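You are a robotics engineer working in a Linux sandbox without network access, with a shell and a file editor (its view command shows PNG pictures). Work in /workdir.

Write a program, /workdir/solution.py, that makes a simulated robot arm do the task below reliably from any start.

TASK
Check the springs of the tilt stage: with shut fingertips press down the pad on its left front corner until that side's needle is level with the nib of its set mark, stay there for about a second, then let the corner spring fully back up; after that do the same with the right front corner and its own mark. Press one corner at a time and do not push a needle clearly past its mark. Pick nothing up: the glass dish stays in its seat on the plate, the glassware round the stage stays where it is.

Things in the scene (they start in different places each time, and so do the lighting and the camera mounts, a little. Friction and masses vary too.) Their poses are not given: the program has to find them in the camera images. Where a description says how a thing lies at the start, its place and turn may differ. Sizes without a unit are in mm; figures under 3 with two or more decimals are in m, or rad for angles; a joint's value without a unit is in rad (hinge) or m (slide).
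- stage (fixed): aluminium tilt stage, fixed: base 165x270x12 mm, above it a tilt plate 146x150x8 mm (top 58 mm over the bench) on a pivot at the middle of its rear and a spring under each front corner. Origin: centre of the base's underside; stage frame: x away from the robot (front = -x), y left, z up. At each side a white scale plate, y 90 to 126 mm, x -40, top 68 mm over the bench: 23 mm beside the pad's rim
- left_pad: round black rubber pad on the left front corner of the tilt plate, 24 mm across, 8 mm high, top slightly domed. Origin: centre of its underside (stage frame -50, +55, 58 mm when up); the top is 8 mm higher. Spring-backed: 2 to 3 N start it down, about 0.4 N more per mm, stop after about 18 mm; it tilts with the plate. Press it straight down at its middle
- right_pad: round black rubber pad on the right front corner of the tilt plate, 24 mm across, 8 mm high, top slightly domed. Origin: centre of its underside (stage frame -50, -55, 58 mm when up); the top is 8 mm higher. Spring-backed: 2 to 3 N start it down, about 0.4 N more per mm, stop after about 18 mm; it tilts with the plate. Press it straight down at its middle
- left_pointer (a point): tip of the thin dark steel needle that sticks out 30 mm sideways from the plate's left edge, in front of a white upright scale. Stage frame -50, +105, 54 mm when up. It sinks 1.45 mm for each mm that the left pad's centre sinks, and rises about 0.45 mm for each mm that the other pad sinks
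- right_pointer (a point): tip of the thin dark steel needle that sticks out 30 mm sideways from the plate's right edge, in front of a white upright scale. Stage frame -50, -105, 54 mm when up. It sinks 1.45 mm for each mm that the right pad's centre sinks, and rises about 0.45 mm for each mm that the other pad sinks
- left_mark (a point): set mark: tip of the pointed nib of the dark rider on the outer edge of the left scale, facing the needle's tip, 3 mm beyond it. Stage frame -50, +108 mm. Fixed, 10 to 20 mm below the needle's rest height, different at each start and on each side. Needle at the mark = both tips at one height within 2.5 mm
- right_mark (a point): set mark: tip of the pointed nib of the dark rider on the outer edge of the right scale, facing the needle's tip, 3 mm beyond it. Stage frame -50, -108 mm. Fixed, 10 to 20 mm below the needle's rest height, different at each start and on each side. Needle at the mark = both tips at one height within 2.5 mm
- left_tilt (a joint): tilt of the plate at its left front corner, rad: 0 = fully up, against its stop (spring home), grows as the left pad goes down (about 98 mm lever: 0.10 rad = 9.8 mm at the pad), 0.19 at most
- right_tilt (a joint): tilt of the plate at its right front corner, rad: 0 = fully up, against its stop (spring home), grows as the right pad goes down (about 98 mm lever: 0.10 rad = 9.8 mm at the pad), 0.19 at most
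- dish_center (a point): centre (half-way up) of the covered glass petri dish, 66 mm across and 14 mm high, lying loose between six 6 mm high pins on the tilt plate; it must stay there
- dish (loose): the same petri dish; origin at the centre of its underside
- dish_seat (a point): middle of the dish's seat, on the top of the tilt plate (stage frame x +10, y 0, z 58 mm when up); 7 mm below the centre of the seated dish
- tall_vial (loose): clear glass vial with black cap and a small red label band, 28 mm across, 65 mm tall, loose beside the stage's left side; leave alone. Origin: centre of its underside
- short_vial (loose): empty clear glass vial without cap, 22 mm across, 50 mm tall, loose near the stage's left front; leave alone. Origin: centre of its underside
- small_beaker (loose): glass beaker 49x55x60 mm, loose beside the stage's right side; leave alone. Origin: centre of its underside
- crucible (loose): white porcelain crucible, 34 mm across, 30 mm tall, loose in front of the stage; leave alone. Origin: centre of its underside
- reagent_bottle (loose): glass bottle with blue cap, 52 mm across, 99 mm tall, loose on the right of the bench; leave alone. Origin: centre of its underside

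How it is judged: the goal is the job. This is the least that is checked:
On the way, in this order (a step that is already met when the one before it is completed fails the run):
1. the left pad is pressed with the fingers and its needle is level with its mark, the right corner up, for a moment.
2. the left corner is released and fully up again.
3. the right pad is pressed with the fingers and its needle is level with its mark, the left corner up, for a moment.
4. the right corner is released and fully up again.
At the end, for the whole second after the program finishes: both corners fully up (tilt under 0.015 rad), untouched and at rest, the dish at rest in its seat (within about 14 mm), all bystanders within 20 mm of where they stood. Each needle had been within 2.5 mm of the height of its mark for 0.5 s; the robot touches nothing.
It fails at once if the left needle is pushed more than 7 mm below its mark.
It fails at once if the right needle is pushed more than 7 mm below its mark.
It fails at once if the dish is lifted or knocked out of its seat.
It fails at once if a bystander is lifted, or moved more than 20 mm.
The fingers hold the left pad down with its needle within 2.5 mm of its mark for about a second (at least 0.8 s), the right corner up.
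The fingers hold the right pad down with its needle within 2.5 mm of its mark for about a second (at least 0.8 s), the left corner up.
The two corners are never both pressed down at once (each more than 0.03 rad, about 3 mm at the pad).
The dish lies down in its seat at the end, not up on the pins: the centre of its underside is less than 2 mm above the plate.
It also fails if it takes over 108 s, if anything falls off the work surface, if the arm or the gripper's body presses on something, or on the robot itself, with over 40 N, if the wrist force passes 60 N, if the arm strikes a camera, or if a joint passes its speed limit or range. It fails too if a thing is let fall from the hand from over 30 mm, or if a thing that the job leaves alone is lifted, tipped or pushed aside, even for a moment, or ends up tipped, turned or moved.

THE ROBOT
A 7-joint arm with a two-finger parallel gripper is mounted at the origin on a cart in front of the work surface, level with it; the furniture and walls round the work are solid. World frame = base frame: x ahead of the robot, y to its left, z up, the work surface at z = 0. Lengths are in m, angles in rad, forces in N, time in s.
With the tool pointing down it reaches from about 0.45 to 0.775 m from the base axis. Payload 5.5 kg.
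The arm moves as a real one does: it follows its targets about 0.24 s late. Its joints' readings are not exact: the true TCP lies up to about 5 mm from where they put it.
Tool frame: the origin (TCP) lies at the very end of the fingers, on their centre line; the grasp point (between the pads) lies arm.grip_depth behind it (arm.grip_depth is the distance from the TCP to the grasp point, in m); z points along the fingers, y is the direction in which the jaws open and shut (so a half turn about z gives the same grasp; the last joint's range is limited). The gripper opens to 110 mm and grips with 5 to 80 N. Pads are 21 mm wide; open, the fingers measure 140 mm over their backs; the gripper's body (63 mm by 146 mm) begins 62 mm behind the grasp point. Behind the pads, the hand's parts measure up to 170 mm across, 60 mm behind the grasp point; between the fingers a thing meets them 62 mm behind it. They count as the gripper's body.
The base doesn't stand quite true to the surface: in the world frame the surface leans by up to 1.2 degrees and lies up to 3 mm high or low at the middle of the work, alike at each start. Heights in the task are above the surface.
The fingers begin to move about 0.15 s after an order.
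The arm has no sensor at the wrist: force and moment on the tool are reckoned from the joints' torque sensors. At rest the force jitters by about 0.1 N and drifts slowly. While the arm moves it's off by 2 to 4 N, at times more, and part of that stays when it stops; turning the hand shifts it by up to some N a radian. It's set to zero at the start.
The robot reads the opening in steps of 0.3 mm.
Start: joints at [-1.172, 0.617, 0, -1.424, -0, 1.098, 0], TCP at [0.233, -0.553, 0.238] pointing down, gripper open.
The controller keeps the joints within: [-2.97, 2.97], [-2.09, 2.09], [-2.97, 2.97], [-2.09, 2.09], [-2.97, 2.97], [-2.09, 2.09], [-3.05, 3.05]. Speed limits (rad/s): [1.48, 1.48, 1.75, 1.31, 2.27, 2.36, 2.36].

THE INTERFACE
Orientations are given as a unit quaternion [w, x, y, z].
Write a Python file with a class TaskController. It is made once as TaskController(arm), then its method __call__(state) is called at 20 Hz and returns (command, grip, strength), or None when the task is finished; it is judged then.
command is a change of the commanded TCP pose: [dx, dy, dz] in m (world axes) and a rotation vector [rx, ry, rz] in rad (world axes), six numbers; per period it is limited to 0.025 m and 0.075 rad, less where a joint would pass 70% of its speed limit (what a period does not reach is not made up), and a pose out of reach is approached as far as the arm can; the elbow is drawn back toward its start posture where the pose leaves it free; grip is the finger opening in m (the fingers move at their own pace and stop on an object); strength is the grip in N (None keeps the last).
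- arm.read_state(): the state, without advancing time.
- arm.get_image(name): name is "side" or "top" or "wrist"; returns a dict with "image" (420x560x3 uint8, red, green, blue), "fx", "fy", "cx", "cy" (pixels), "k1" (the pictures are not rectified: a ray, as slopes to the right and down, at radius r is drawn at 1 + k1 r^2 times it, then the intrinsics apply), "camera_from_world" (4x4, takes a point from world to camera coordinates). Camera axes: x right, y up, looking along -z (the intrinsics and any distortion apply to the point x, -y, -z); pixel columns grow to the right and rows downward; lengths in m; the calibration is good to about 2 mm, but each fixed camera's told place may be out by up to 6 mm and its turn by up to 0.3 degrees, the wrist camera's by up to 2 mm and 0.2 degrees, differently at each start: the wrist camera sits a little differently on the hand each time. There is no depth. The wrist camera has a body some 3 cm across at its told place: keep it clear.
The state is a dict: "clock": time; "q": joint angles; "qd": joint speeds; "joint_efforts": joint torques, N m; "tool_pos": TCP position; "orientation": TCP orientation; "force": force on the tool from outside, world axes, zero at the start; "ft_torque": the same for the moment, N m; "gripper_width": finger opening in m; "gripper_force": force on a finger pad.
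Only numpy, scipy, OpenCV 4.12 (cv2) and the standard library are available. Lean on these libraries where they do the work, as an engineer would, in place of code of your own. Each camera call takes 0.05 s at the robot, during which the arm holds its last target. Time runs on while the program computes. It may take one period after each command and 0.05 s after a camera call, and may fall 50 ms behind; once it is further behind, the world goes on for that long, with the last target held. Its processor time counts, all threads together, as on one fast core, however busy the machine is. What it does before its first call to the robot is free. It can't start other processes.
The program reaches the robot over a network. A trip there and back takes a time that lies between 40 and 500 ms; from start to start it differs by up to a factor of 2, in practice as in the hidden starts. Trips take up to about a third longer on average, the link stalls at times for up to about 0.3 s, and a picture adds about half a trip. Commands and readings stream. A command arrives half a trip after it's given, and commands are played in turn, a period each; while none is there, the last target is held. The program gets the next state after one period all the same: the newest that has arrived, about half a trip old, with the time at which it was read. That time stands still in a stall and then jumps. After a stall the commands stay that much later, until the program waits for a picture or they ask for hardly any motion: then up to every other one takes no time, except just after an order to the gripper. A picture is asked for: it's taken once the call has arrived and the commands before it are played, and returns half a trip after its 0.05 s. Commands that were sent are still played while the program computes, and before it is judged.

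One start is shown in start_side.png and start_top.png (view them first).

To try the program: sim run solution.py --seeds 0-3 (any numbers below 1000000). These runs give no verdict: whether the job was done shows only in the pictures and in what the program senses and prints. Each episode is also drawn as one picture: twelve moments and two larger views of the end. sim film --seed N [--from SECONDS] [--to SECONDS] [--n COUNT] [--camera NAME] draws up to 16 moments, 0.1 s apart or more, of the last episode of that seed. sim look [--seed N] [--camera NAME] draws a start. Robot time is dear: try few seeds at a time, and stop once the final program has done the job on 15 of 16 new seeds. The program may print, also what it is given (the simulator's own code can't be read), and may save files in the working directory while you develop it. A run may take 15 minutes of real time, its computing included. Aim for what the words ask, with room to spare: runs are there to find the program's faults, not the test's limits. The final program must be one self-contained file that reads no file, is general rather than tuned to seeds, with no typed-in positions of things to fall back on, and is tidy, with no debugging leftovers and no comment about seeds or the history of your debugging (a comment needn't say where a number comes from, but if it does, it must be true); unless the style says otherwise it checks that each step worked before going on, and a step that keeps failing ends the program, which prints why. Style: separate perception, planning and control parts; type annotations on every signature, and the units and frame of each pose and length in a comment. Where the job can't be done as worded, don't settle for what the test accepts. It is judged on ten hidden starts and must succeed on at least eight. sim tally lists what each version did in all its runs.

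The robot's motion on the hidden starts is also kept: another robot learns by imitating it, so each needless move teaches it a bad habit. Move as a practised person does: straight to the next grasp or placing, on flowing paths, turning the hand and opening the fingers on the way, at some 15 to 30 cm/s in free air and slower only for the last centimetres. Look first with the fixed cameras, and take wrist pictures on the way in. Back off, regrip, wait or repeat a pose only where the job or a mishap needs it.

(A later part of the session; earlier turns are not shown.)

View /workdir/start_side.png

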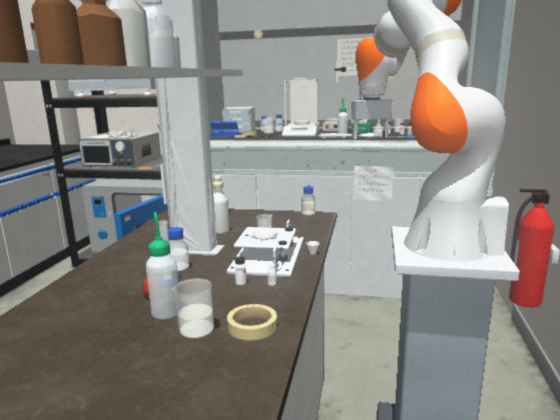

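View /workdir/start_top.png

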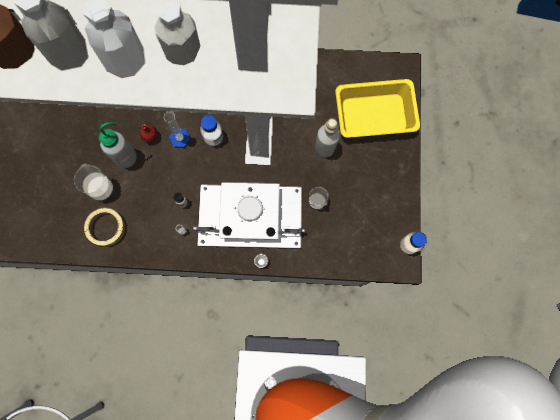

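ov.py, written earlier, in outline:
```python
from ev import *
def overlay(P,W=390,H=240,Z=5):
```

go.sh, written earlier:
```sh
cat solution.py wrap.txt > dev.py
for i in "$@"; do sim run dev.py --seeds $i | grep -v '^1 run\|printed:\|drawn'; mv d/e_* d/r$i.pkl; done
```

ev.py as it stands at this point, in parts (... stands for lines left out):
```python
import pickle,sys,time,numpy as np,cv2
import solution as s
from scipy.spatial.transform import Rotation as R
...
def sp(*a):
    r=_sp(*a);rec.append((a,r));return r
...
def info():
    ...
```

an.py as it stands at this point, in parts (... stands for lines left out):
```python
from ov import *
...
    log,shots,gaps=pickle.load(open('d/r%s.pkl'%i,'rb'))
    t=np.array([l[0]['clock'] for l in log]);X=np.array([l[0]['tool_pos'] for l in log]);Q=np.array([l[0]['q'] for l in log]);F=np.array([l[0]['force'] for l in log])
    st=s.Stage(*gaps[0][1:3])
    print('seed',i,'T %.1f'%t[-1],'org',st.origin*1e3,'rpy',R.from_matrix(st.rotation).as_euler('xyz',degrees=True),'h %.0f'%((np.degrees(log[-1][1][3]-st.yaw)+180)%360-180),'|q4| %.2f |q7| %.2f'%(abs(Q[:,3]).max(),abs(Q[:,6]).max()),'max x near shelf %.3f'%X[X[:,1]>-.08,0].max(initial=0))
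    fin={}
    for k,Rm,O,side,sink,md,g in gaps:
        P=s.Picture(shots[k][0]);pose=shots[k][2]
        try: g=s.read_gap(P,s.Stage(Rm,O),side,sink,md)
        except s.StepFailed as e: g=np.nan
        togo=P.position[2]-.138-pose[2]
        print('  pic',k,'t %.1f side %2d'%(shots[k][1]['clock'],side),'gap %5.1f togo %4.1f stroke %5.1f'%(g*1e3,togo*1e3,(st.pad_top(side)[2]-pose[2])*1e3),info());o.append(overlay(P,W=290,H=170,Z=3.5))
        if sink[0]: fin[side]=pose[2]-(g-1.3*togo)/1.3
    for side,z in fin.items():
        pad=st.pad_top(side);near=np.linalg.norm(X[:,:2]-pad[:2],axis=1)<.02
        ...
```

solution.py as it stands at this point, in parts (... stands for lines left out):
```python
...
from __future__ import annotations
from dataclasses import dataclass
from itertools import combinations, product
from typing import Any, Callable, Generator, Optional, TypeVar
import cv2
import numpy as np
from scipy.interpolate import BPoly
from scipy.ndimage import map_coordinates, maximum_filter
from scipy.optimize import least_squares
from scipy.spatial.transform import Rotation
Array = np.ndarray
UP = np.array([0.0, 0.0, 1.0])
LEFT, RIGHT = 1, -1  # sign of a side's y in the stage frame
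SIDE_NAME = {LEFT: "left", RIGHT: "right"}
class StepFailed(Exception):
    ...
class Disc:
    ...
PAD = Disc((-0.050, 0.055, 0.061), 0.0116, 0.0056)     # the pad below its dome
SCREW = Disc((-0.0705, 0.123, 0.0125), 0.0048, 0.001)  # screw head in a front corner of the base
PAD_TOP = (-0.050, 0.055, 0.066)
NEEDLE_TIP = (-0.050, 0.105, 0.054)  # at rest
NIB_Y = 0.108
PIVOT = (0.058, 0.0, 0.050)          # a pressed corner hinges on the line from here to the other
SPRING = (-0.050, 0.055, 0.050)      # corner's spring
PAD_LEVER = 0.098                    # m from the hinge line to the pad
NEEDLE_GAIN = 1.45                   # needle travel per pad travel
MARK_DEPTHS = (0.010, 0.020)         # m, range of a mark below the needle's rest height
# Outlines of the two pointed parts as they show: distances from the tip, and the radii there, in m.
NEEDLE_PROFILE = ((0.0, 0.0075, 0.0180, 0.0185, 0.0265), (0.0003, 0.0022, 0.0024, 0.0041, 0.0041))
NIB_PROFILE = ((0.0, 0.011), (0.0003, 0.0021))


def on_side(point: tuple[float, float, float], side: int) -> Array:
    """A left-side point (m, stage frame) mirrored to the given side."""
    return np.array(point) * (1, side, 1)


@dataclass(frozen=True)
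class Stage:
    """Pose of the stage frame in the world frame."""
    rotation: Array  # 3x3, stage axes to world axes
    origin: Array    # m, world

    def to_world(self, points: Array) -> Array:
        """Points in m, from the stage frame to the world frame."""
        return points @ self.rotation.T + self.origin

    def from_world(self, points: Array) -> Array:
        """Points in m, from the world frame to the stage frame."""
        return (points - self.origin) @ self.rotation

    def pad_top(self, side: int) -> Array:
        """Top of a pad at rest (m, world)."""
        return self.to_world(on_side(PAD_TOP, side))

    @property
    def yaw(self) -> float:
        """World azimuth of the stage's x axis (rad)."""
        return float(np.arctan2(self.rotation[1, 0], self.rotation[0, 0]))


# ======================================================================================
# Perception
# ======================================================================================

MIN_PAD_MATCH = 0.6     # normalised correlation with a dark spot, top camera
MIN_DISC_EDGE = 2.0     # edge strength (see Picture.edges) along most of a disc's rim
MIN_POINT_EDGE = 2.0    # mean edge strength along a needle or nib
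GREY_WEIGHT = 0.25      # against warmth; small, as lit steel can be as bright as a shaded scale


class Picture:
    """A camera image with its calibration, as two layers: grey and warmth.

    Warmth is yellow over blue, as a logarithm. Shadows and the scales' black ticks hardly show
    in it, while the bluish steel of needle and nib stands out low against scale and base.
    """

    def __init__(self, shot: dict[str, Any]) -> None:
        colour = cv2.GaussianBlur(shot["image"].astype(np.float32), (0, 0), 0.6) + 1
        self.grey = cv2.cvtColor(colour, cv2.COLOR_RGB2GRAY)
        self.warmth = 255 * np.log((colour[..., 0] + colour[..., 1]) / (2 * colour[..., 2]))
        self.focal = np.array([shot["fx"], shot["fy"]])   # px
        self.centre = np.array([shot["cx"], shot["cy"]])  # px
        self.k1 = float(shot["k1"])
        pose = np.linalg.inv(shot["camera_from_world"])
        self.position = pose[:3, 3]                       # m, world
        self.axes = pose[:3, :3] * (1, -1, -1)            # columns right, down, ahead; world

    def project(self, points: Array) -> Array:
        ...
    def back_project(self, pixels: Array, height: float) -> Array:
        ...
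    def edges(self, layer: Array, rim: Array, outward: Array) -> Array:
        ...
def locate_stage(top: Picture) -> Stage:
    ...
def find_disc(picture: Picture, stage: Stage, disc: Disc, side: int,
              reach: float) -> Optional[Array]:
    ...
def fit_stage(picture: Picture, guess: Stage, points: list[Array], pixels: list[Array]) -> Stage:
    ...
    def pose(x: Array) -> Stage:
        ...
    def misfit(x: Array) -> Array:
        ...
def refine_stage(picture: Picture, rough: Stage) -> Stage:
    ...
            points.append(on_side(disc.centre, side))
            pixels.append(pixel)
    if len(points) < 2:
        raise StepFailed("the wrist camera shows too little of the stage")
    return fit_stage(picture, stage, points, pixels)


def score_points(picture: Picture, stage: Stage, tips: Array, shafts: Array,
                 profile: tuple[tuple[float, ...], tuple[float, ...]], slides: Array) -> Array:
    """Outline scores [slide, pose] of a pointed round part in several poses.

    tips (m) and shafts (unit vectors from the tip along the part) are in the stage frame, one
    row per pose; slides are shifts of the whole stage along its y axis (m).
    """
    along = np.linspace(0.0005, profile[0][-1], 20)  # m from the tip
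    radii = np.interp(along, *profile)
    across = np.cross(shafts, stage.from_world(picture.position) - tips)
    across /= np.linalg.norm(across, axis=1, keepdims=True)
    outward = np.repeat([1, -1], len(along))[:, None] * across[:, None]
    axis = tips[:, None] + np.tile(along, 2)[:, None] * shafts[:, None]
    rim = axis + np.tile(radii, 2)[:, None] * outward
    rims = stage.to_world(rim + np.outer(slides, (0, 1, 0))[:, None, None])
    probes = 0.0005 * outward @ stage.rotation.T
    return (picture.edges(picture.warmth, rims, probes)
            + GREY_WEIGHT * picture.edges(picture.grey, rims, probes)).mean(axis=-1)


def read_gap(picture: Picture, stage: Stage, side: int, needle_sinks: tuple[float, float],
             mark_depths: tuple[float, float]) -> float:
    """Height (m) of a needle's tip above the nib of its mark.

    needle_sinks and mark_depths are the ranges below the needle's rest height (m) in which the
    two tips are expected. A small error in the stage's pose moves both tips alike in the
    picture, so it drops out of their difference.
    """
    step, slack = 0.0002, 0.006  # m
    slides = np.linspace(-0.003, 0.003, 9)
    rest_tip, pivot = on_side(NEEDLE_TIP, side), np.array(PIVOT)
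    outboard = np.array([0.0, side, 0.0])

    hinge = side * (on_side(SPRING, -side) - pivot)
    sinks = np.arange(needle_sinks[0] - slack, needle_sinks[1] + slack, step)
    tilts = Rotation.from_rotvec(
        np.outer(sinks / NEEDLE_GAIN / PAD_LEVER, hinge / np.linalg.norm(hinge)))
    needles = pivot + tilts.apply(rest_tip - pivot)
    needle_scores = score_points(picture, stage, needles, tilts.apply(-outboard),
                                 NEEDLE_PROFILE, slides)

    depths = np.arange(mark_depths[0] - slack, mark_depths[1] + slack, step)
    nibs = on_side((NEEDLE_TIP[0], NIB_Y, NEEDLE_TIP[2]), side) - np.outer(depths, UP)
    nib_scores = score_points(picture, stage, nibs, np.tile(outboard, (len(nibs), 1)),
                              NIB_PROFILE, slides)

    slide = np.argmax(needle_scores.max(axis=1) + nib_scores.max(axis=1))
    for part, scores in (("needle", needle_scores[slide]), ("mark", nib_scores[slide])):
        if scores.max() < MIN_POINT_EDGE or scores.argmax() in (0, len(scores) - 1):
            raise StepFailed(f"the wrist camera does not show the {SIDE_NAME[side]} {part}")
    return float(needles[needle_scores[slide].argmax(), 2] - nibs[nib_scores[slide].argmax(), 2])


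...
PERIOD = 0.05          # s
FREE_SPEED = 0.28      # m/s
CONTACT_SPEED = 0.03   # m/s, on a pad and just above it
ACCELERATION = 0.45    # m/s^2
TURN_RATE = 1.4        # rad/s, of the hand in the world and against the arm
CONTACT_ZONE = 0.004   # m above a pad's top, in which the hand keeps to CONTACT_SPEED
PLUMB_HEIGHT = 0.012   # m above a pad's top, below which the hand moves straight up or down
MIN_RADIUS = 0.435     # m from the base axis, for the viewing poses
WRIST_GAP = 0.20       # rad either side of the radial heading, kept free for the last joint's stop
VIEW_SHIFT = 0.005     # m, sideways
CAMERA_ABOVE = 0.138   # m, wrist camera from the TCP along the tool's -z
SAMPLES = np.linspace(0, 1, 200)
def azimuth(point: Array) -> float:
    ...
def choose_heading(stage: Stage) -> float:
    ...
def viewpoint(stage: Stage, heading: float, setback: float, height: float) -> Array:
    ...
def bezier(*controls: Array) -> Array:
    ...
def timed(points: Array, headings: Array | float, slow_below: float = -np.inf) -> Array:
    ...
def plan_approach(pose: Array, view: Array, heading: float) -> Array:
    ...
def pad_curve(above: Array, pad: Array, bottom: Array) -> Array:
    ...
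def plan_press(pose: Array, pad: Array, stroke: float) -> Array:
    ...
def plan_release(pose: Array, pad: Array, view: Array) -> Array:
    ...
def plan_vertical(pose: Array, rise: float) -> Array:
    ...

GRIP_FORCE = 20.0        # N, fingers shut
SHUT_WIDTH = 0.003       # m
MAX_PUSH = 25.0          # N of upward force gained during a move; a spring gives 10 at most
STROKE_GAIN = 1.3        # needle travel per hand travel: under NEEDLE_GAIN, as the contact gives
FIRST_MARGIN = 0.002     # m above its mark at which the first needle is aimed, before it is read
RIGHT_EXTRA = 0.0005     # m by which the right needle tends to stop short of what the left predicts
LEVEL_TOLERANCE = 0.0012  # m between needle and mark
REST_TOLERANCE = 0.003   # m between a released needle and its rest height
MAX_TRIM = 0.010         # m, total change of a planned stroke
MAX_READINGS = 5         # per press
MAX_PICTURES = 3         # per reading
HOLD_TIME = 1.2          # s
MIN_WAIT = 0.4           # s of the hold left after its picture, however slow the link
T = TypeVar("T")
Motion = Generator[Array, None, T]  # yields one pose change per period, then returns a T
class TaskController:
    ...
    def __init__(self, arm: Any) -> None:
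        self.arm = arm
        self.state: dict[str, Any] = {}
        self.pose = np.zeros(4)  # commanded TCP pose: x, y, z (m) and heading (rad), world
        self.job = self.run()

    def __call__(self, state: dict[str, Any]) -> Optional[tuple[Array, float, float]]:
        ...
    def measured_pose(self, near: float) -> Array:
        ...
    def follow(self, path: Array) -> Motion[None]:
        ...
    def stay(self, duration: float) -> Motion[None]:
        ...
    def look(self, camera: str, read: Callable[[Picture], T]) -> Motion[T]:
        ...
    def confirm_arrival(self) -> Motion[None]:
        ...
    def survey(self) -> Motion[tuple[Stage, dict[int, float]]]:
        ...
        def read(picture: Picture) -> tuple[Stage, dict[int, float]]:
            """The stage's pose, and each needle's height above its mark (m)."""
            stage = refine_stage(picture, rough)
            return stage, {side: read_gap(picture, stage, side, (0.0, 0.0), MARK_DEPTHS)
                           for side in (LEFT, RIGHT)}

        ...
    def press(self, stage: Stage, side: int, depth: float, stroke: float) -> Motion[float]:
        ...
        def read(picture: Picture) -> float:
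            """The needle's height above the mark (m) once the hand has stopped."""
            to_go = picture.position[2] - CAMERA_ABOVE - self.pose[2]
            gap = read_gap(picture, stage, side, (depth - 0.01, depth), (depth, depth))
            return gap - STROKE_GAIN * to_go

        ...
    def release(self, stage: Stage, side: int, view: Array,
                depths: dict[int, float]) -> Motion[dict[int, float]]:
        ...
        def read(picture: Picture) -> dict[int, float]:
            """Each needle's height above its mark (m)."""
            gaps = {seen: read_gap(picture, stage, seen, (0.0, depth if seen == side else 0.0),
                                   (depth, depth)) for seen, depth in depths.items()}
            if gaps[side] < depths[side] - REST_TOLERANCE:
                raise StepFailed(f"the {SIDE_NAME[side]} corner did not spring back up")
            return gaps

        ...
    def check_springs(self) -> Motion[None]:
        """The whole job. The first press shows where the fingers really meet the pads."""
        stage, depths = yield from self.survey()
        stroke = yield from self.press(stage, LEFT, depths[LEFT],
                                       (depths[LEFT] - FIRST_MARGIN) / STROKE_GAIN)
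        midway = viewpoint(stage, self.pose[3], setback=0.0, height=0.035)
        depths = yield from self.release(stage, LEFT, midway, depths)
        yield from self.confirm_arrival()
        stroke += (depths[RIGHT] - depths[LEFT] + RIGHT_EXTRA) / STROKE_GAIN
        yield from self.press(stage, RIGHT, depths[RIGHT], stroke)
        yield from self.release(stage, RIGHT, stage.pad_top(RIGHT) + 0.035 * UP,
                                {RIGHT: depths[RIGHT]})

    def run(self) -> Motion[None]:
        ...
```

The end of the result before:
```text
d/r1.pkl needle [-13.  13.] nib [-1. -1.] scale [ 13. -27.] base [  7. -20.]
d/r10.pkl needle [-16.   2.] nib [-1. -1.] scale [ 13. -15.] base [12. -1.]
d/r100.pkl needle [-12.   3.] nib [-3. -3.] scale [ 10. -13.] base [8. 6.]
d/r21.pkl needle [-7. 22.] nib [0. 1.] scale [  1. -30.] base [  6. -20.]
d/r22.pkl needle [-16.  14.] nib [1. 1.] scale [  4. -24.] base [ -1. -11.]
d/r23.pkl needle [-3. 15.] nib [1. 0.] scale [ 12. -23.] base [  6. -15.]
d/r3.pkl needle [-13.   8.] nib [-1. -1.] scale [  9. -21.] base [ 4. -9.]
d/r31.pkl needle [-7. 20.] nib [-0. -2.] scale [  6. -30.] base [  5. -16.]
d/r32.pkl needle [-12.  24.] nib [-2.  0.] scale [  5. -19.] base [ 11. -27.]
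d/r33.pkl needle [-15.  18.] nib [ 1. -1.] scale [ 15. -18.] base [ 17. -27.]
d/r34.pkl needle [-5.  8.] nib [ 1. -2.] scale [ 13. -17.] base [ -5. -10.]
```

```bash
cd /workdir; cp solution.py v1.py; python3 - <<'E'
s=open('solution.py').read()
def rep(a,b):
    global s
    assert s.count(a)==1,a
    s=s.replace(a,b)
rep('''    """A camera image with its calibration, as two layers: grey and warmth.

    Warmth is yellow over blue, as a logarithm. Shadows and the scales' black ticks hardly show
    in it, while the bluish steel of needle and nib stands out low against scale and base.
    """
''','''    """A camera image with its calibration, split into grey and tint.

    Tint is each colour's share of the brightness, as a logarithm; shadows and the scales' black
    ticks hardly show in it.
    """
''')
rep('''        self.warmth = 255 * np.log((colour[..., 0] + colour[..., 1]) / (2 * colour[..., 2]))
''','''        self.tint = 255 * np.log(colour / colour.mean(axis=2, keepdims=True))
''')
rep("# against warmth;","# against tint;")
rep('''def score_points(picture: Picture, stage: Stage, tips: Array, shafts: Array,
''','''def steel_tint(picture: Picture, stage: Stage) -> Array:
    """Tint of the needles, which the nibs share, from a picture with both needles at rest."""
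    back = np.outer(np.linspace(0.008, 0.025, 30), (0, 1, 0))  # m from the tip, stage frame
    shanks = np.vstack([on_side(NEEDLE_TIP, side) - side * back for side in (LEFT, RIGHT)])
    pixels = picture.project(stage.to_world(shanks)).astype(np.float32)
    return np.median(cv2.remap(picture.tint, pixels[None], None, cv2.INTER_LINEAR)[0], axis=0)


def score_points(picture: Picture, stage: Stage, unlike: Array, tips: Array, shafts: Array,
''')
rep('''    tips (m) and shafts (unit vectors from the tip along the part) are in the stage frame, one
    row per pose; slides are shifts of the whole stage along its y axis (m).
''','''    unlike is the image of how far the tint is from the part's. tips (m) and shafts (unit vectors
    from the tip along the part) are in the stage frame, one row per pose. slides are shifts of
    the whole stage along its y axis (m).
''')
rep("picture.edges(picture.warmth,","picture.edges(unlike,")
rep('''def read_gap(picture: Picture, stage: Stage, side: int, needle_sinks: tuple[float, float],
             mark_depths: tuple[float, float]) -> float:
    """Height (m) of a needle's tip above the nib of its mark.
''','''def read_gap(picture: Picture, stage: Stage, steel: Array, side: int,
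             needle_sinks: tuple[float, float], mark_depths: tuple[float, float]) -> float:
    """Height (m) of a needle's tip above the nib of its mark; steel is the tint of both.
''')
rep('''    outboard = np.array([0.0, side, 0.0])
''','''    outboard = np.array([0.0, side, 0.0])
    unlike = np.linalg.norm(picture.tint - steel, axis=2)
''')
rep("score_points(picture, stage, needles,","score_points(picture, stage, unlike, needles,")
rep("score_points(picture, stage, nibs,","score_points(picture, stage, unlike, nibs,")
rep('''        self.job = self.run()
''','''        self.steel = np.zeros(3)  # tint of needles and nibs, learnt at the first look
        self.job = self.run()
''')
rep('''            return stage, {side: read_gap(picture, stage, side, (0.0, 0.0), MARK_DEPTHS)''','''            self.steel = steel_tint(picture, stage)
            return stage, {side: read_gap(picture, stage, self.steel, side, (0.0, 0.0), MARK_DEPTHS)''')
rep("read_gap(picture, stage, side, (depth - 0.01","read_gap(picture, stage, self.steel, side, (depth - 0.01")
rep('''read_gap(picture, stage, seen, (0.0, depth if seen == side else 0.0),
                                   (depth, depth)) for seen, depth in depths.items()}''','''read_gap(picture, stage, self.steel, seen,
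                                   (0.0, depth if seen == side else 0.0), (depth, depth))
                    for seen, depth in depths.items()}''')
rep("setback=0.0, height=0.035","setback=0.0, height=0.04")
open('solution.py','w').write(s)
e=open('ev.py').read()
e=e.replace("rec.append((a,r))","rec.append((a[:2]+a[3:],r))");open('ev.py','w').write(e)
w=open('wrap.txt').read()
w=w.replace("(pic,st,side,","(pic,st,steel,side,");open('wrap.txt','w').write(w)
w=open('an.py').read()
w=w.replace("s.read_gap(P,s.Stage(Rm,O),side","s.read_gap(P,s.Stage(Rm,O),s.steel_tint(s.Picture(shots[gaps[0][0]][0]),st),side");open('an.py','w').write(w)
E
cat > t.py <<'E'
from ov import *
import glob
s.MIN_POINT_EDGE=0
D=[]
for fn in sorted(glob.glob('d/r*.pkl')):
    log,shots,gaps=pickle.load(open(fn,'rb'));Ps=[s.Picture(c[0]) for c in shots];st=s.refine_stage(Ps[1],s.locate_stage(Ps[0]));D.append((fn,Ps,gaps,st,s.steel_tint(Ps[1],st)))
def test(name,v=0):
  dd=[];sl=[];rr=[];sc=[];o=[];fin=[];alt=[]
  for fn,Ps,gaps,st,steel in D:
    rest={1:[],-1:[]};pr={1:[],-1:[]};m=9;am=9
    for k,Rm,O,side,sink,md,g in gaps:
        P=Ps[k];g=s.read_gap(P,st,steel,side,sink,md)*1e3;m=min(m,rec[-1][1].max(),rec[-2][1].max())
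        for r in rec[-2:]:
            c=r[1].max(0);far=abs(np.arange(len(c))-c.argmax())>12;am=min(am,c.max()-c[far].max())
        if sink[0]: pr[side].append(((st.pad_top(side)[2]-P.position[2]+.138)*1e3,g))
        else: rest[side].append(g)
        if v and '100' in fn: o.append(overlay(P,W=290,H=170,Z=3.5))
        rec.clear()
    for side in rest:
        dd+=list(np.array(rest[side][1:])-rest[side][0]);fin.append(pr[side][-1][1])
        if len(pr[side])>1: sl.append(pr[side][0][1]-pr[side][1][1]-1.3*(pr[side][1][0]-pr[side][0][0]))
    off={sd:pr[sd][-1][1]+1.3*pr[sd][-1][0]-rest[sd][1] for sd in pr};rr.append(off[-1]-off[1]);sc.append(m);alt.append(am)
  print(name,'rest %.2f+-%.2f max %.1f'%(np.mean(dd),np.std(dd),np.abs(dd).max()),'slope %.2f+-%.2f'%(np.mean(sl),np.std(sl)),'r-l %.2f+-%.2f'%(np.mean(rr),np.std(rr)),'fin %.2f'%np.mean(fin),'\n   sc',np.array(sc),'\n   margin',np.array(alt))
  if v: grid(o,4)
if len(sys.argv)>1: test('cur',1)
else:
 for dr in (0,.0002):
  a,b=s.NEEDLE_PROFILE;s.NEEDLE_PROFILE=(a,np.add(b,dr));a,b=s.NIB_PROFILE;s.NIB_PROFILE=(a,np.add(b,dr))
  for w in (.15,.3,.5): s.GREY_WEIGHT=w;test('dr %g w %g'%(dr,w))
E
python3 t.py
```

```text
dr 0 w 0.15 rest -0.21+-0.40 max 1.2 slope -0.10+-0.26 r-l 0.55+-0.73 fin 1.23 
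   sc [2.56 3.39 2.2  3.43 3.14 3.67 3.33 3.45 3.1  3.44 2.92] 
   margin [0.6  1.5  0.38 1.14 1.34 1.12 1.03 1.19 0.9  1.29 1.04]
dr 0 w 0.3 rest -0.21+-0.40 max 1.2 slope -0.18+-0.22 r-l 0.58+-0.58 fin 1.28 
   sc [3.18 3.82 2.33 3.47 3.44 3.95 4.11 3.63 3.5  3.5  3.52] 
   margin [0.66 1.84 0.59 0.99 1.45 1.52 1.35 0.97 0.81 1.13 1.55]
dr 0 w 0.5 rest -0.13+-0.42 max 0.8 slope -0.14+-0.23 r-l 0.73+-0.55 fin 1.30 
   sc [4.04 4.38 2.56 3.63 3.78 4.3  4.77 3.88 3.86 3.63 3.95] 
   margin [0.91 1.92 0.58 0.93 1.35 1.52 1.72 0.88 0.83 1.23 1.66]
dr 0.0002 w 0.15 rest -0.11+-0.48 max 1.2 slope -0.10+-0.24 r-l 0.58+-0.59 fin 1.12 
   sc [2.88 3.55 2.31 3.64 3.33 3.77 3.32 3.63 3.26 3.7  2.99] 
   margin [0.72 1.31 0.63 1.43 1.49 1.05 1.1  1.39 1.01 1.48 1.33]
dr 0.0002 w 0.3 rest -0.22+-0.53 max 1.2 slope -0.10+-0.28 r-l 0.62+-0.53 fin 1.15 
   sc [3.4  4.02 2.51 3.76 3.75 4.07 4.18 3.94 3.71 3.87 3.72] 
   margin [0.64 1.48 0.78 1.36 1.49 1.3  1.27 1.46 0.86 1.65 1.59]
dr 0.0002 w 0.5 rest -0.27+-0.59 max 1.6 slope -0.07+-0.27 r-l 0.49+-0.48 fin 1.13 
   sc [4.08 4.7  2.8  4.02 4.12 4.48 5.14 4.36 4.32 4.15 4.27] 
   margin [0.55 1.64 0.69 1.26 1.7  1.54 1.74 0.98 0.8  1.68 1.86]
```

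```bash
cd /workdir; python3 - <<'E'
s=open('solution.py').read()
def rep(a,b):
    global s
    assert s.count(a)==1,a
    s=s.replace(a,b)
rep("0.0003, 0.0022, 0.0024, 0.0041, 0.0041","0.0004, 0.0023, 0.0025, 0.0042, 0.0042");rep("(0.0003, 0.0021)","(0.0004, 0.0022)")
rep("GREY_WEIGHT = 0.25 ","GREY_WEIGHT = 0.3  ");rep("MIN_POINT_EDGE = 2.0","MIN_POINT_EDGE = 1.4")
rep('''        stage, depths = yield from self.survey()
        stroke = yield from self.press(stage, LEFT, depths[LEFT],
                                       (depths[LEFT] - FIRST_MARGIN) / STROKE_GAIN)
''','''        stage, first = yield from self.survey()
        stroke = yield from self.press(stage, LEFT, first[LEFT],
                                       (first[LEFT] - FIRST_MARGIN) / STROKE_GAIN)
''')
rep("midway, depths)","midway, first)")
rep('''        stroke += (depths[RIGHT] - depths[LEFT] + RIGHT_EXTRA) / STROKE_GAIN
''','''        # Aim short by as much as the two views disagree beyond a reading's usual scatter.
        doubt = max(0.0, *(abs(depths[side] - first[side]) - READING_SCATTER for side in first))
        stroke += (depths[RIGHT] - depths[LEFT] + RIGHT_EXTRA - doubt) / STROKE_GAIN
''')
rep("LEVEL_TOLERANCE = 0.0012  # m","READING_SCATTER = 0.0015  # m\nLEVEL_TOLERANCE = 0.0012  # m")
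open('solution.py','w').write(s)
E
awk 'length>100' solution.py; bash go.sh 100; python3 an.py 100
```

View /workdir/d/a.png

```text
seed 100: ran (17.38 s, 0.05 s of it while the program computed)
  peaks (forces smoothed over 0.04 s; joint_speed as a share of its limit): {'wrist_N': 10.86, 'joint_speed': 0.31}
    left needle held +0.2 mm from its mark
    left corner is back up
    right needle held +0.7 mm from its mark
    right corner is back up
seed 100 T 15.2 org [523.82 189.56  -2.66] rpy [ -0.73   0.64 -16.58] h 1 |q4| 1.87 |q7| 2.49 max x near shelf 0.504
  pic 1 t 4.3 side  1 gap  12.2 togo  0.9 stroke -57.8 needle z 55.2 sc 2.4 dy 0.0| nib z 43.0 sc 3.0 dy 2.3
  pic 1 t 4.3 side -1 gap  18.4 togo  0.9 stroke -56.4 needle z 55.6 sc 3.3 dy 0.0| nib z 37.2 sc 3.2 dy 0.0
  pic 2 t 6.7 side  1 gap   5.4 togo  1.2 stroke   7.8 needle z 49.2 sc 3.9 dy -0.7| nib z 43.8 sc 3.8 dy 0.0
  pic 3 t 7.9 side  1 gap   1.2 togo  0.8 stroke  10.8 needle z 45.0 sc 4.0 dy 0.0| nib z 43.8 sc 3.9 dy -0.7
  pic 4 t 10.3 side  1 gap  12.0 togo -1.1 stroke -40.7 needle z 56.6 sc 2.9 dy -0.7| nib z 44.6 sc 3.4 dy -0.7
  pic 4 t 10.3 side -1 gap  18.4 togo -1.1 stroke -39.3 needle z 54.6 sc 3.6 dy -1.5| nib z 36.2 sc 3.3 dy -1.5
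  pic 5 t 12.7 side -1 gap   2.2 togo  1.1 stroke  16.2 needle z 39.9 sc 3.7 dy 0.7| nib z 37.8 sc 3.9 dy 1.5
  pic 6 t 15.2 side -1 gap  17.6 togo -3.9 stroke -35.0 needle z 56.2 sc 3.3 dy 1.5| nib z 38.6 sc 2.9 dy 1.5
  side 1 in band 1.11 s deepest 0.3 mm lateral at contact/leave 0.4 0.1 v 19
  side -1 in band 1.09 s deepest 0.7 mm lateral at contact/leave 0.2 0.1 v 31
```

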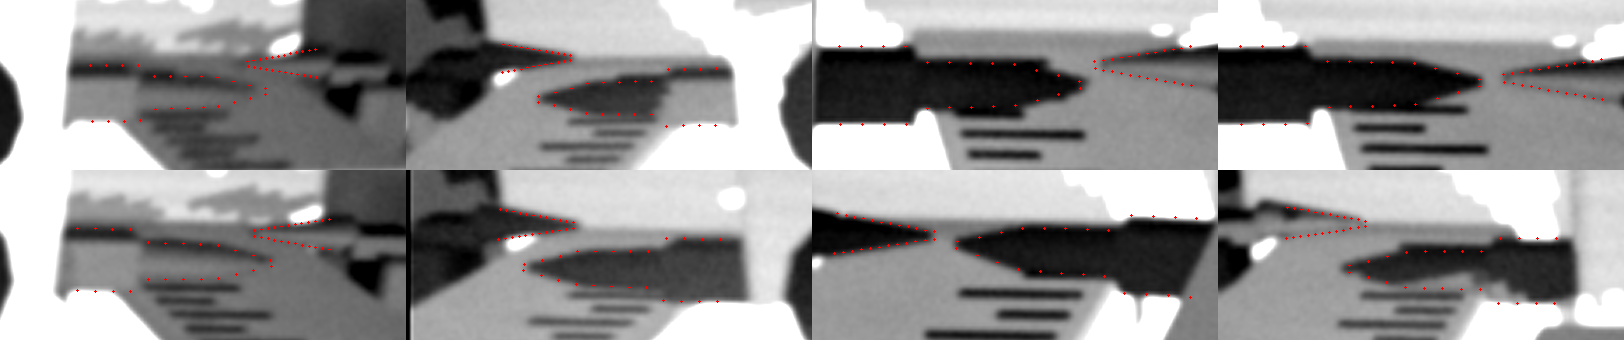

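```bash
cd /workdir; sim run solution.py --seeds 108-115 | grep -v 'printed:'
```

```text
seed 108: ran (17.43 s)
  peaks (forces smoothed over 0.04 s; joint_speed as a share of its limit): {'wrist_N': 10.37, 'joint_speed': 0.36}
    left needle held -0.3 mm from its mark
    left corner is back up
    right needle held +0.5 mm from its mark
    right corner is back up
seed 109: ran (17.28 s)
  peaks (forces smoothed over 0.04 s; joint_speed as a share of its limit): {'wrist_N': 11.33, 'joint_speed': 0.3}
    left needle held +0.2 mm from its mark
    left corner is back up
    right needle held -0.5 mm from its mark
    right corner is back up
seed 110: ran (17.43 s, 0.09 s of it while the program computed)
  peaks (forces smoothed over 0.04 s; joint_speed as a share of its limit): {'wrist_N': 10.85, 'joint_speed': 0.33}
    left needle held +0.5 mm from its mark
    left corner is back up
    right needle held -0.3 mm from its mark
    right corner is back up
seed 111: ran (16.35 s, 0.05 s of it while the program computed)
  peaks (forces smoothed over 0.04 s; joint_speed as a share of its limit): {'wrist_N': 11.92, 'joint_speed': 0.53}
    left needle held +0.3 mm from its mark
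    left corner is back up
    right needle held +0.4 mm from its mark
    right corner is back up
seed 112: ran (18.19 s)
  peaks (forces smoothed over 0.04 s; joint_speed as a share of its limit): {'wrist_N': 9.44, 'joint_speed': 0.3}
    left needle held -0.1 mm from its mark
    left corner is back up
    right needle held +0.3 mm from its mark
    right corner is back up
seed 113: ran (17.5 s)
  peaks (forces smoothed over 0.04 s; joint_speed as a share of its limit): {'wrist_N': 11.06, 'joint_speed': 0.33}
    left needle held -0.1 mm from its mark
    left corner is back up
    right needle held -0.7 mm from its mark
    right corner is back up
seed 114: ran (16.27 s)
  peaks (forces smoothed over 0.04 s; joint_speed as a share of its limit): {'wrist_N': 11.78, 'joint_speed': 0.56}
    left needle held -0.5 mm from its mark
    left corner is back up
    right needle held -0.4 mm from its mark
    right corner is back up
seed 115: ran (17.18 s)
  peaks (forces smoothed over 0.04 s; joint_speed as a share of its limit): {'wrist_N': 10.36, 'joint_speed': 0.56}
    left needle held -0.3 mm from its mark
    left corner is back up
    right needle held +0.2 mm from its mark
    right corner is back up
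seed 108 drawn, picture: /workdir/pics/film_38_108.png
seed 109 drawn, picture: /workdir/pics/film_38_109.png
seed 110 drawn, picture: /workdir/pics/film_38_110.png
seed 111 drawn, picture: /workdir/pics/film_38_111.png
seed 112 drawn, picture: /workdir/pics/film_38_112.png
seed 113 drawn, picture: /workdir/pics/film_38_113.png
seed 114 drawn, picture: /workdir/pics/film_38_114.png
seed 115 drawn, picture: /workdir/pics/film_38_115.png
8 run
```

```bash
cd /workdir; sim run solution.py --seeds 116-123 | grep -v 'printed:\|drawn'; sim tally; sim film --seed 117 --from 7.2 --to 10.2 --n 16 --camera wrist
```

```text
seed 116: ran (17.61 s)
  peaks (forces smoothed over 0.04 s; joint_speed as a share of its limit): {'wrist_N': 10.79, 'joint_speed': 0.51}
    left needle held -0.3 mm from its mark
    left corner is back up
    right needle held -0.4 mm from its mark
    right corner is back up
seed 117: ran (16.49 s, 0.06 s of it while the program computed)
  peaks (forces smoothed over 0.04 s; joint_speed as a share of its limit): {'wrist_N': 10.03, 'joint_speed': 0.36}
    left needle held -0.2 mm from its mark
    left corner is back up
    right needle held +0.1 mm from its mark
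    right corner is back up
seed 118: ran (18.22 s)
  peaks (forces smoothed over 0.04 s; joint_speed as a share of its limit): {'wrist_N': 9.31, 'joint_speed': 0.31}
    left needle held +0.0 mm from its mark
    left corner is back up
    right needle held +0.1 mm from its mark
    right corner is back up
seed 119: ran (16.02 s, 0.05 s of it while the program computed)
  peaks (forces smoothed over 0.04 s; joint_speed as a share of its limit): {'wrist_N': 10.29, 'joint_speed': 0.32}
    left needle held +0.4 mm from its mark
    left corner is back up
    right needle held -0.2 mm from its mark
    right corner is back up
seed 120: ran (15.19 s, 0.07 s of it while the program computed)
  peaks (forces smoothed over 0.04 s; joint_speed as a share of its limit): {'wrist_N': 10.25, 'joint_speed': 0.57}
    left needle held +0.0 mm from its mark
    left corner is back up
    right needle held -0.1 mm from its mark
    right corner is back up
seed 121: ran (18.54 s)
  peaks (forces smoothed over 0.04 s; joint_speed as a share of its limit): {'wrist_N': 11.56, 'joint_speed': 0.33}
    left needle held +0.3 mm from its mark
    left corner is back up
    right needle held -0.1 mm from its mark
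    right corner is back up
seed 122: ran (17.32 s)
  peaks (forces smoothed over 0.04 s; joint_speed as a share of its limit): {'wrist_N': 9.15, 'joint_speed': 0.35}
    left needle held -0.4 mm from its mark
    left corner is back up
    right needle held +1.0 mm from its mark
    right corner is back up
seed 123: ran (17.21 s, 0.05 s of it while the program computed)
  peaks (forces smoothed over 0.04 s; joint_speed as a share of its limit): {'wrist_N': 8.33, 'joint_speed': 0.35}
    left needle held +0.2 mm from its mark
    left corner is back up
    right needle held +0.5 mm from its mark
    right corner is back up
8 run
version 1, probe.py: 1 runs, on seeds 0; peak wrist force 0 N, highest fall 0 mm, largest shift of a thing to be left alone 0 mm
version 2, probe.py: 1 runs, on seeds 0; peak wrist force 5 N, highest fall 0 mm, largest shift of a thing to be left alone 0 mm
version 3, probe.py: 1 runs, on seeds 0; peak wrist force 6 N, highest fall 0 mm, largest shift of a thing to be left alone 0 mm
version 4, probe.py: 3 runs, on seeds 0,11,14; peak wrist force 8 N, highest fall 0 mm, largest shift of a thing to be left alone 0 mm
version 5, dev.py: 3 runs, on seeds 0,8,14; peak wrist force 11 N, highest fall 0 mm, largest shift of a thing to be left alone 0 mm
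version 6, tri.py: 1 runs, on seeds 11; peak wrist force 12 N, highest fall 0 mm, largest shift of a thing to be left alone 0 mm
version 7, dev.py: 6 runs, on seeds 1,3,10,21-23; peak wrist force 12 N, highest fall 0 mm, largest shift of a thing to be left alone 0 mm
version 8, dev.py: 4 runs, on seeds 31-34; peak wrist force 11 N, highest fall 0 mm, largest shift of a thing to be left alone 0 mm
version 9, solution.py: 8 runs, on seeds 100-107; peak wrist force 11 N, highest fall 0 mm, largest shift of a thing to be left alone 0 mm
version 10, dev.py: 1 runs, on seeds 100; peak wrist force 11 N, highest fall 0 mm, largest shift of a thing to be left alone 0 mm
version 11, dev.py: 1 runs, on seeds 100; peak wrist force 11 N, highest fall 0 mm, largest shift of a thing to be left alone 0 mm
version 12, solution.py as it stands: 16 runs, on seeds 108-123; peak wrist force 12 N, highest fall 0 mm, largest shift of a thing to be left alone 0 mm
picture: /workdir/pics/part_0_117.png
```

View /workdir/pics/part_0_117.png

```bash
cd /workdir; python3 -c "
import cv2,numpy as np,glob
I=[cv2.imread(glob.glob('pics/film_*_%d.png'%i)[0])[675:,:] for i in range(108,124)]
I=[cv2.resize(np.hstack([a[60:390,:600],a[60:390,720:1050]]),None,fx=.5,fy=.5,interpolation=cv2.INTER_AREA) for a in I]
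cv2.imwrite('d/b.png',np.vstack([np.hstack(I[i:i+4]) for i in range(0,16,4)]))"; sim film --seed 117 --from 11.6 --to 14.6 --n 16 --camera wrist; sed -n '/^# Control/,$p' solution.py
```

View /workdir/d/b.png

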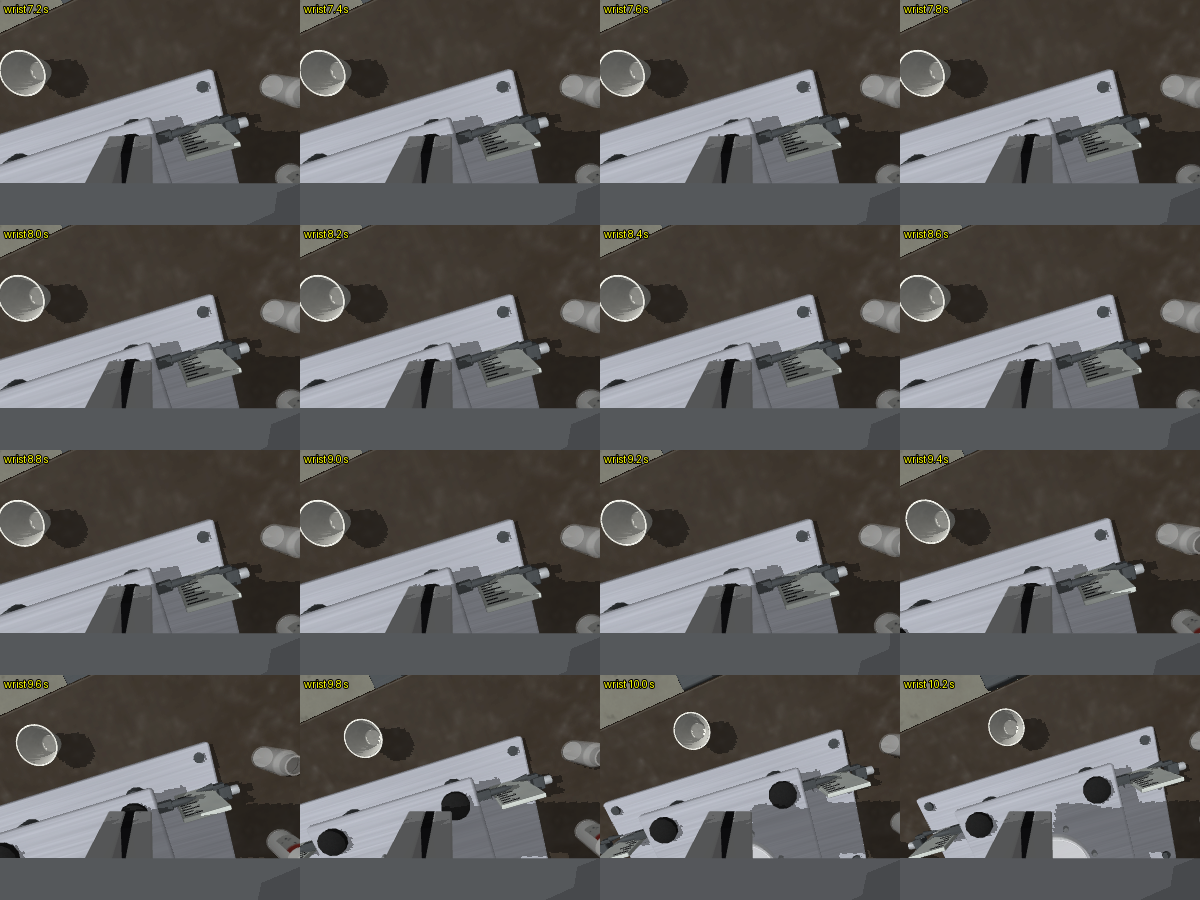

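```text
picture: /workdir/pics/part_1_117.png
# Control
# ======================================================================================

GRIP_FORCE = 20.0        # N, fingers shut
SHUT_WIDTH = 0.003       # m
MAX_PUSH = 25.0          # N of upward force gained during a move; a spring gives 10 at most
STROKE_GAIN = 1.3        # needle travel per hand travel: under NEEDLE_GAIN, as the contact gives
FIRST_MARGIN = 0.002     # m above its mark at which the first needle is aimed, before it is read
RIGHT_EXTRA = 0.0005     # m by which the right needle tends to stop short of what the left predicts
READING_SCATTER = 0.0015  # m
LEVEL_TOLERANCE = 0.0012  # m between needle and mark
REST_TOLERANCE = 0.003   # m between a released needle and its rest height
MAX_TRIM = 0.010         # m, total change of a planned stroke
MAX_READINGS = 5         # per press
MAX_PICTURES = 3         # per reading
HOLD_TIME = 1.2          # s
MIN_WAIT = 0.4           # s of the hold left after its picture, however slow the link

T = TypeVar("T")
Motion = Generator[Array, None, T]  # yields one pose change per period, then returns a T


class TaskController:
    """Runs the job as one generator of pose changes."""

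    def __init__(self, arm: Any) -> None:
        self.arm = arm
        self.state: dict[str, Any] = {}
        self.pose = np.zeros(4)  # commanded TCP pose: x, y, z (m) and heading (rad), world
        self.steel = np.zeros(3)  # tint of needles and nibs, learnt at the first look
        self.job = self.run()

    def __call__(self, state: dict[str, Any]) -> Optional[tuple[Array, float, float]]:
        """Pose change (m and rad, world axes), finger opening (m) and grip (N); None when done."""
        self.state = state
        command = next(self.job, None)
        return None if command is None else (command, 0.0, GRIP_FORCE)

    # ---- moving and looking ----

    def measured_pose(self, near: float) -> Array:
        """TCP pose as the arm reads it (m, rad, world), the heading unwrapped about near (rad)."""
        tool = Rotation.from_quat(self.state["orientation"], scalar_first=True)
        turn = azimuth(tool.as_matrix()[:, 0]) - near
        return np.append(self.state["tool_pos"], near + (turn + np.pi) % (2 * np.pi) - np.pi)

    def follow(self, path: Array) -> Motion[None]:
        """Stream a path to the arm; give up if the hand runs into something stiff."""
        push = self.state["force"][2]  # N
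        for pose in path:
            if self.state["force"][2] - push > MAX_PUSH:
                raise StepFailed("the fingers met something stiffer than the springs")
            change, self.pose = pose - self.pose, pose
            yield np.append(change[:3], change[3] * UP)

    def stay(self, duration: float) -> Motion[None]:
        """Keep the commanded pose for duration (s)."""
        for _ in range(int(np.ceil(duration / PERIOD - 1e-6))):
            yield np.zeros(6)

    def look(self, camera: str, read: Callable[[Picture], T]) -> Motion[T]:
        """Take a picture and return what read makes of it, trying afresh if that fails."""
        for _ in range(MAX_PICTURES - 1):
            try:
                return read(Picture(self.arm.get_image(camera)))
            except StepFailed:
                yield from self.stay(0.2)
        return read(Picture(self.arm.get_image(camera)))

    def confirm_arrival(self) -> Motion[None]:
        """See that the arm has reached the commanded pose; if it fell short, plan on from there."""
        for _ in range(int(2.0 / PERIOD)):
            yield from self.stay(PERIOD)
            if np.linalg.norm(self.state["tool_pos"] - self.pose[:3]) < 0.004:
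                return
        reached = self.measured_pose(self.pose[3])
        if np.linalg.norm(reached[:3] - self.pose[:3]) > 0.03:
            raise StepFailed("the arm did not reach its viewing pose")
        self.pose = reached

    # ---- steps of the job ----

    def survey(self) -> Motion[tuple[Stage, dict[int, float]]]:
        """Go to the stage; return its pose and each mark's depth (m) below its resting needle."""
        rough = yield from self.look("top", locate_stage)
        heading = choose_heading(rough)
        view = viewpoint(rough, heading, setback=0.012, height=0.055)
        yield from self.follow(plan_approach(self.pose, view, heading))
        yield from self.stay(0.15)

        def read(picture: Picture) -> tuple[Stage, dict[int, float]]:
            """The stage's pose, and each needle's height above its mark (m)."""
            stage = refine_stage(picture, rough)
            self.steel = steel_tint(picture, stage)
            return stage, {side: read_gap(picture, stage, self.steel, side, (0.0, 0.0), MARK_DEPTHS)
                           for side in (LEFT, RIGHT)}

        found = yield from self.look("wrist", read)
        yield from self.confirm_arrival()
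        if self.state["gripper_width"] > SHUT_WIDTH:
            raise StepFailed("the fingers did not shut")
        return found

    def press(self, stage: Stage, side: int, depth: float, stroke: float) -> Motion[float]:
        """Press a pad until its needle is level with the mark, and hold it there.

        depth (m) is the mark's depth below the resting needle, and stroke (m) the first try at
        the hand's travel below the pad's top. Returns the stroke that brings the needle level.
        """
        pad = stage.pad_top(side)
        yield from self.follow(plan_press(self.pose, pad, stroke))

        def read(picture: Picture) -> float:
            """The needle's height above the mark (m) once the hand has stopped."""
            to_go = picture.position[2] - CAMERA_ABOVE - self.pose[2]
            gap = read_gap(picture, stage, self.steel, side, (depth - 0.01, depth), (depth, depth))
            return gap - STROKE_GAIN * to_go

        for _ in range(MAX_READINGS):
            arrived = self.state["clock"]
            yield from self.stay(0.25)
            gap = yield from self.look("wrist", read)
            level_stroke = pad[2] - self.pose[2] + gap / STROKE_GAIN
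            if abs(gap) < LEVEL_TOLERANCE:
                yield from self.stay(PERIOD)
                yield from self.stay(max(HOLD_TIME - (self.state["clock"] - arrived), MIN_WAIT))
                print(f"{SIDE_NAME[side]} needle held {1000 * gap:+.1f} mm from its mark")
                return level_stroke
            if abs(level_stroke - stroke) > MAX_TRIM:
                break
            yield from self.follow(plan_vertical(self.pose, -gap / STROKE_GAIN))
        raise StepFailed(f"the {SIDE_NAME[side]} needle does not come level with its mark")

    def release(self, stage: Stage, side: int, view: Array,
                depths: dict[int, float]) -> Motion[dict[int, float]]:
        """Lift off a pad to view (m, world) and see that the corner is back up.

        depths are the depths (m) of the marks in sight from there; they are returned read anew.
        """
        yield from self.follow(plan_release(self.pose, stage.pad_top(side), view))
        yield from self.stay(0.15)

        def read(picture: Picture) -> dict[int, float]:
            """Each needle's height above its mark (m)."""
            gaps = {seen: read_gap(picture, stage, self.steel, seen,
                                   (0.0, depth if seen == side else 0.0), (depth, depth))
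                    for seen, depth in depths.items()}
            if gaps[side] < depths[side] - REST_TOLERANCE:
                raise StepFailed(f"the {SIDE_NAME[side]} corner did not spring back up")
            return gaps

        found = yield from self.look("wrist", read)
        print(f"{SIDE_NAME[side]} corner is back up")
        return found

    def check_springs(self) -> Motion[None]:
        """The whole job. The first press shows where the fingers really meet the pads."""
        stage, first = yield from self.survey()
        stroke = yield from self.press(stage, LEFT, first[LEFT],
                                       (first[LEFT] - FIRST_MARGIN) / STROKE_GAIN)
        midway = viewpoint(stage, self.pose[3], setback=0.0, height=0.04)
        depths = yield from self.release(stage, LEFT, midway, first)
        yield from self.confirm_arrival()
        # Aim short by as much as the two views disagree beyond a reading's usual scatter.
        doubt = max(0.0, *(abs(depths[side] - first[side]) - READING_SCATTER for side in first))
        stroke += (depths[RIGHT] - depths[LEFT] + RIGHT_EXTRA - doubt) / STROKE_GAIN
        yield from self.press(stage, RIGHT, depths[RIGHT], stroke)
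        yield from self.release(stage, RIGHT, stage.pad_top(RIGHT) + 0.035 * UP,
                                {RIGHT: depths[RIGHT]})

    def run(self) -> Motion[None]:
        """Do the job; if a step fails, say why and lift the hand clear."""
        self.pose = self.measured_pose(azimuth(self.state["tool_pos"]) + np.pi)
        try:
            yield from self.check_springs()
        except StepFailed as failure:
            print(f"stopped: {failure}")
            rise = PAD_TOP[2] + 0.03 - self.pose[2]  # m
            if rise > 0.001:
                yield from self.follow(plan_vertical(self.pose, rise))
```

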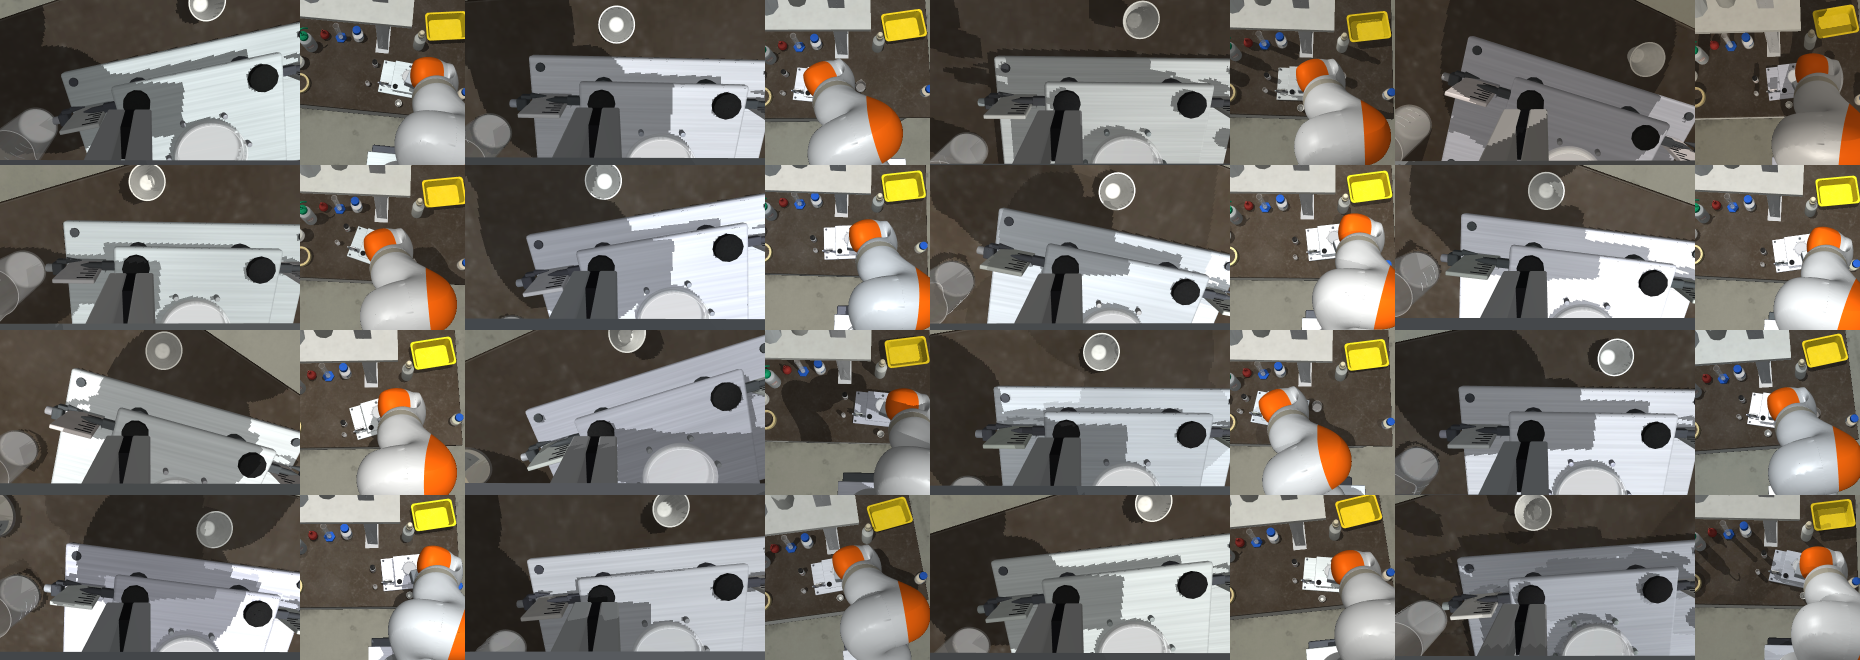

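View /workdir/pics/part_1_117.png

```bash
cd /workdir; mkdir -p dev && mv probe.py cal.py ev.py ov.py an.py t.py t2.py t3.py tri.py dev.py v1.py s_bak.py wrap.txt go.sh d dev/; rm -rf __pycache__; ls; sim tally | tail -1
```

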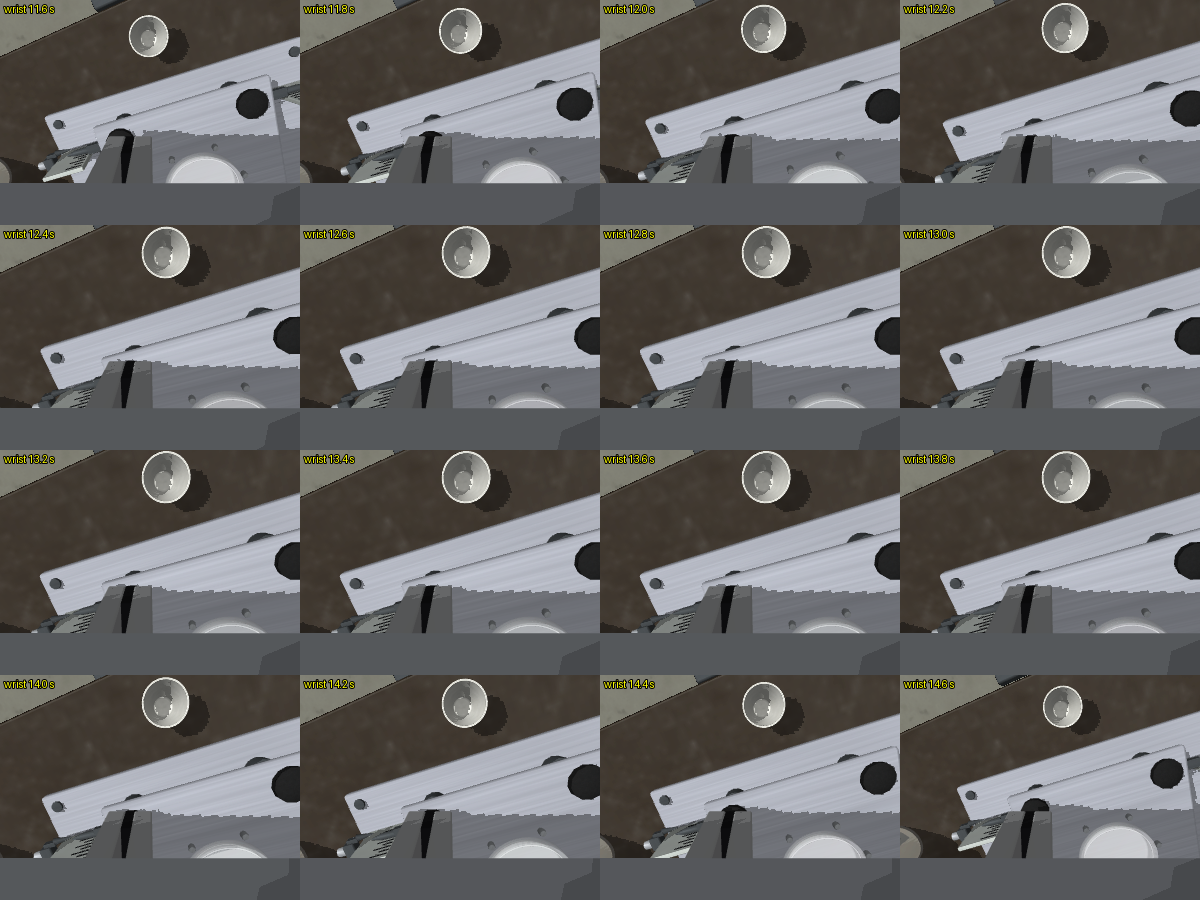

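```text
dev
pics
solution.py
start_side.png
start_top.png
version 12, solution.py as it stands: 16 runs, on seeds 108-123; peak wrist force 12 N, highest fall 0 mm, largest shift of a thing to be left alone 0 mm
```

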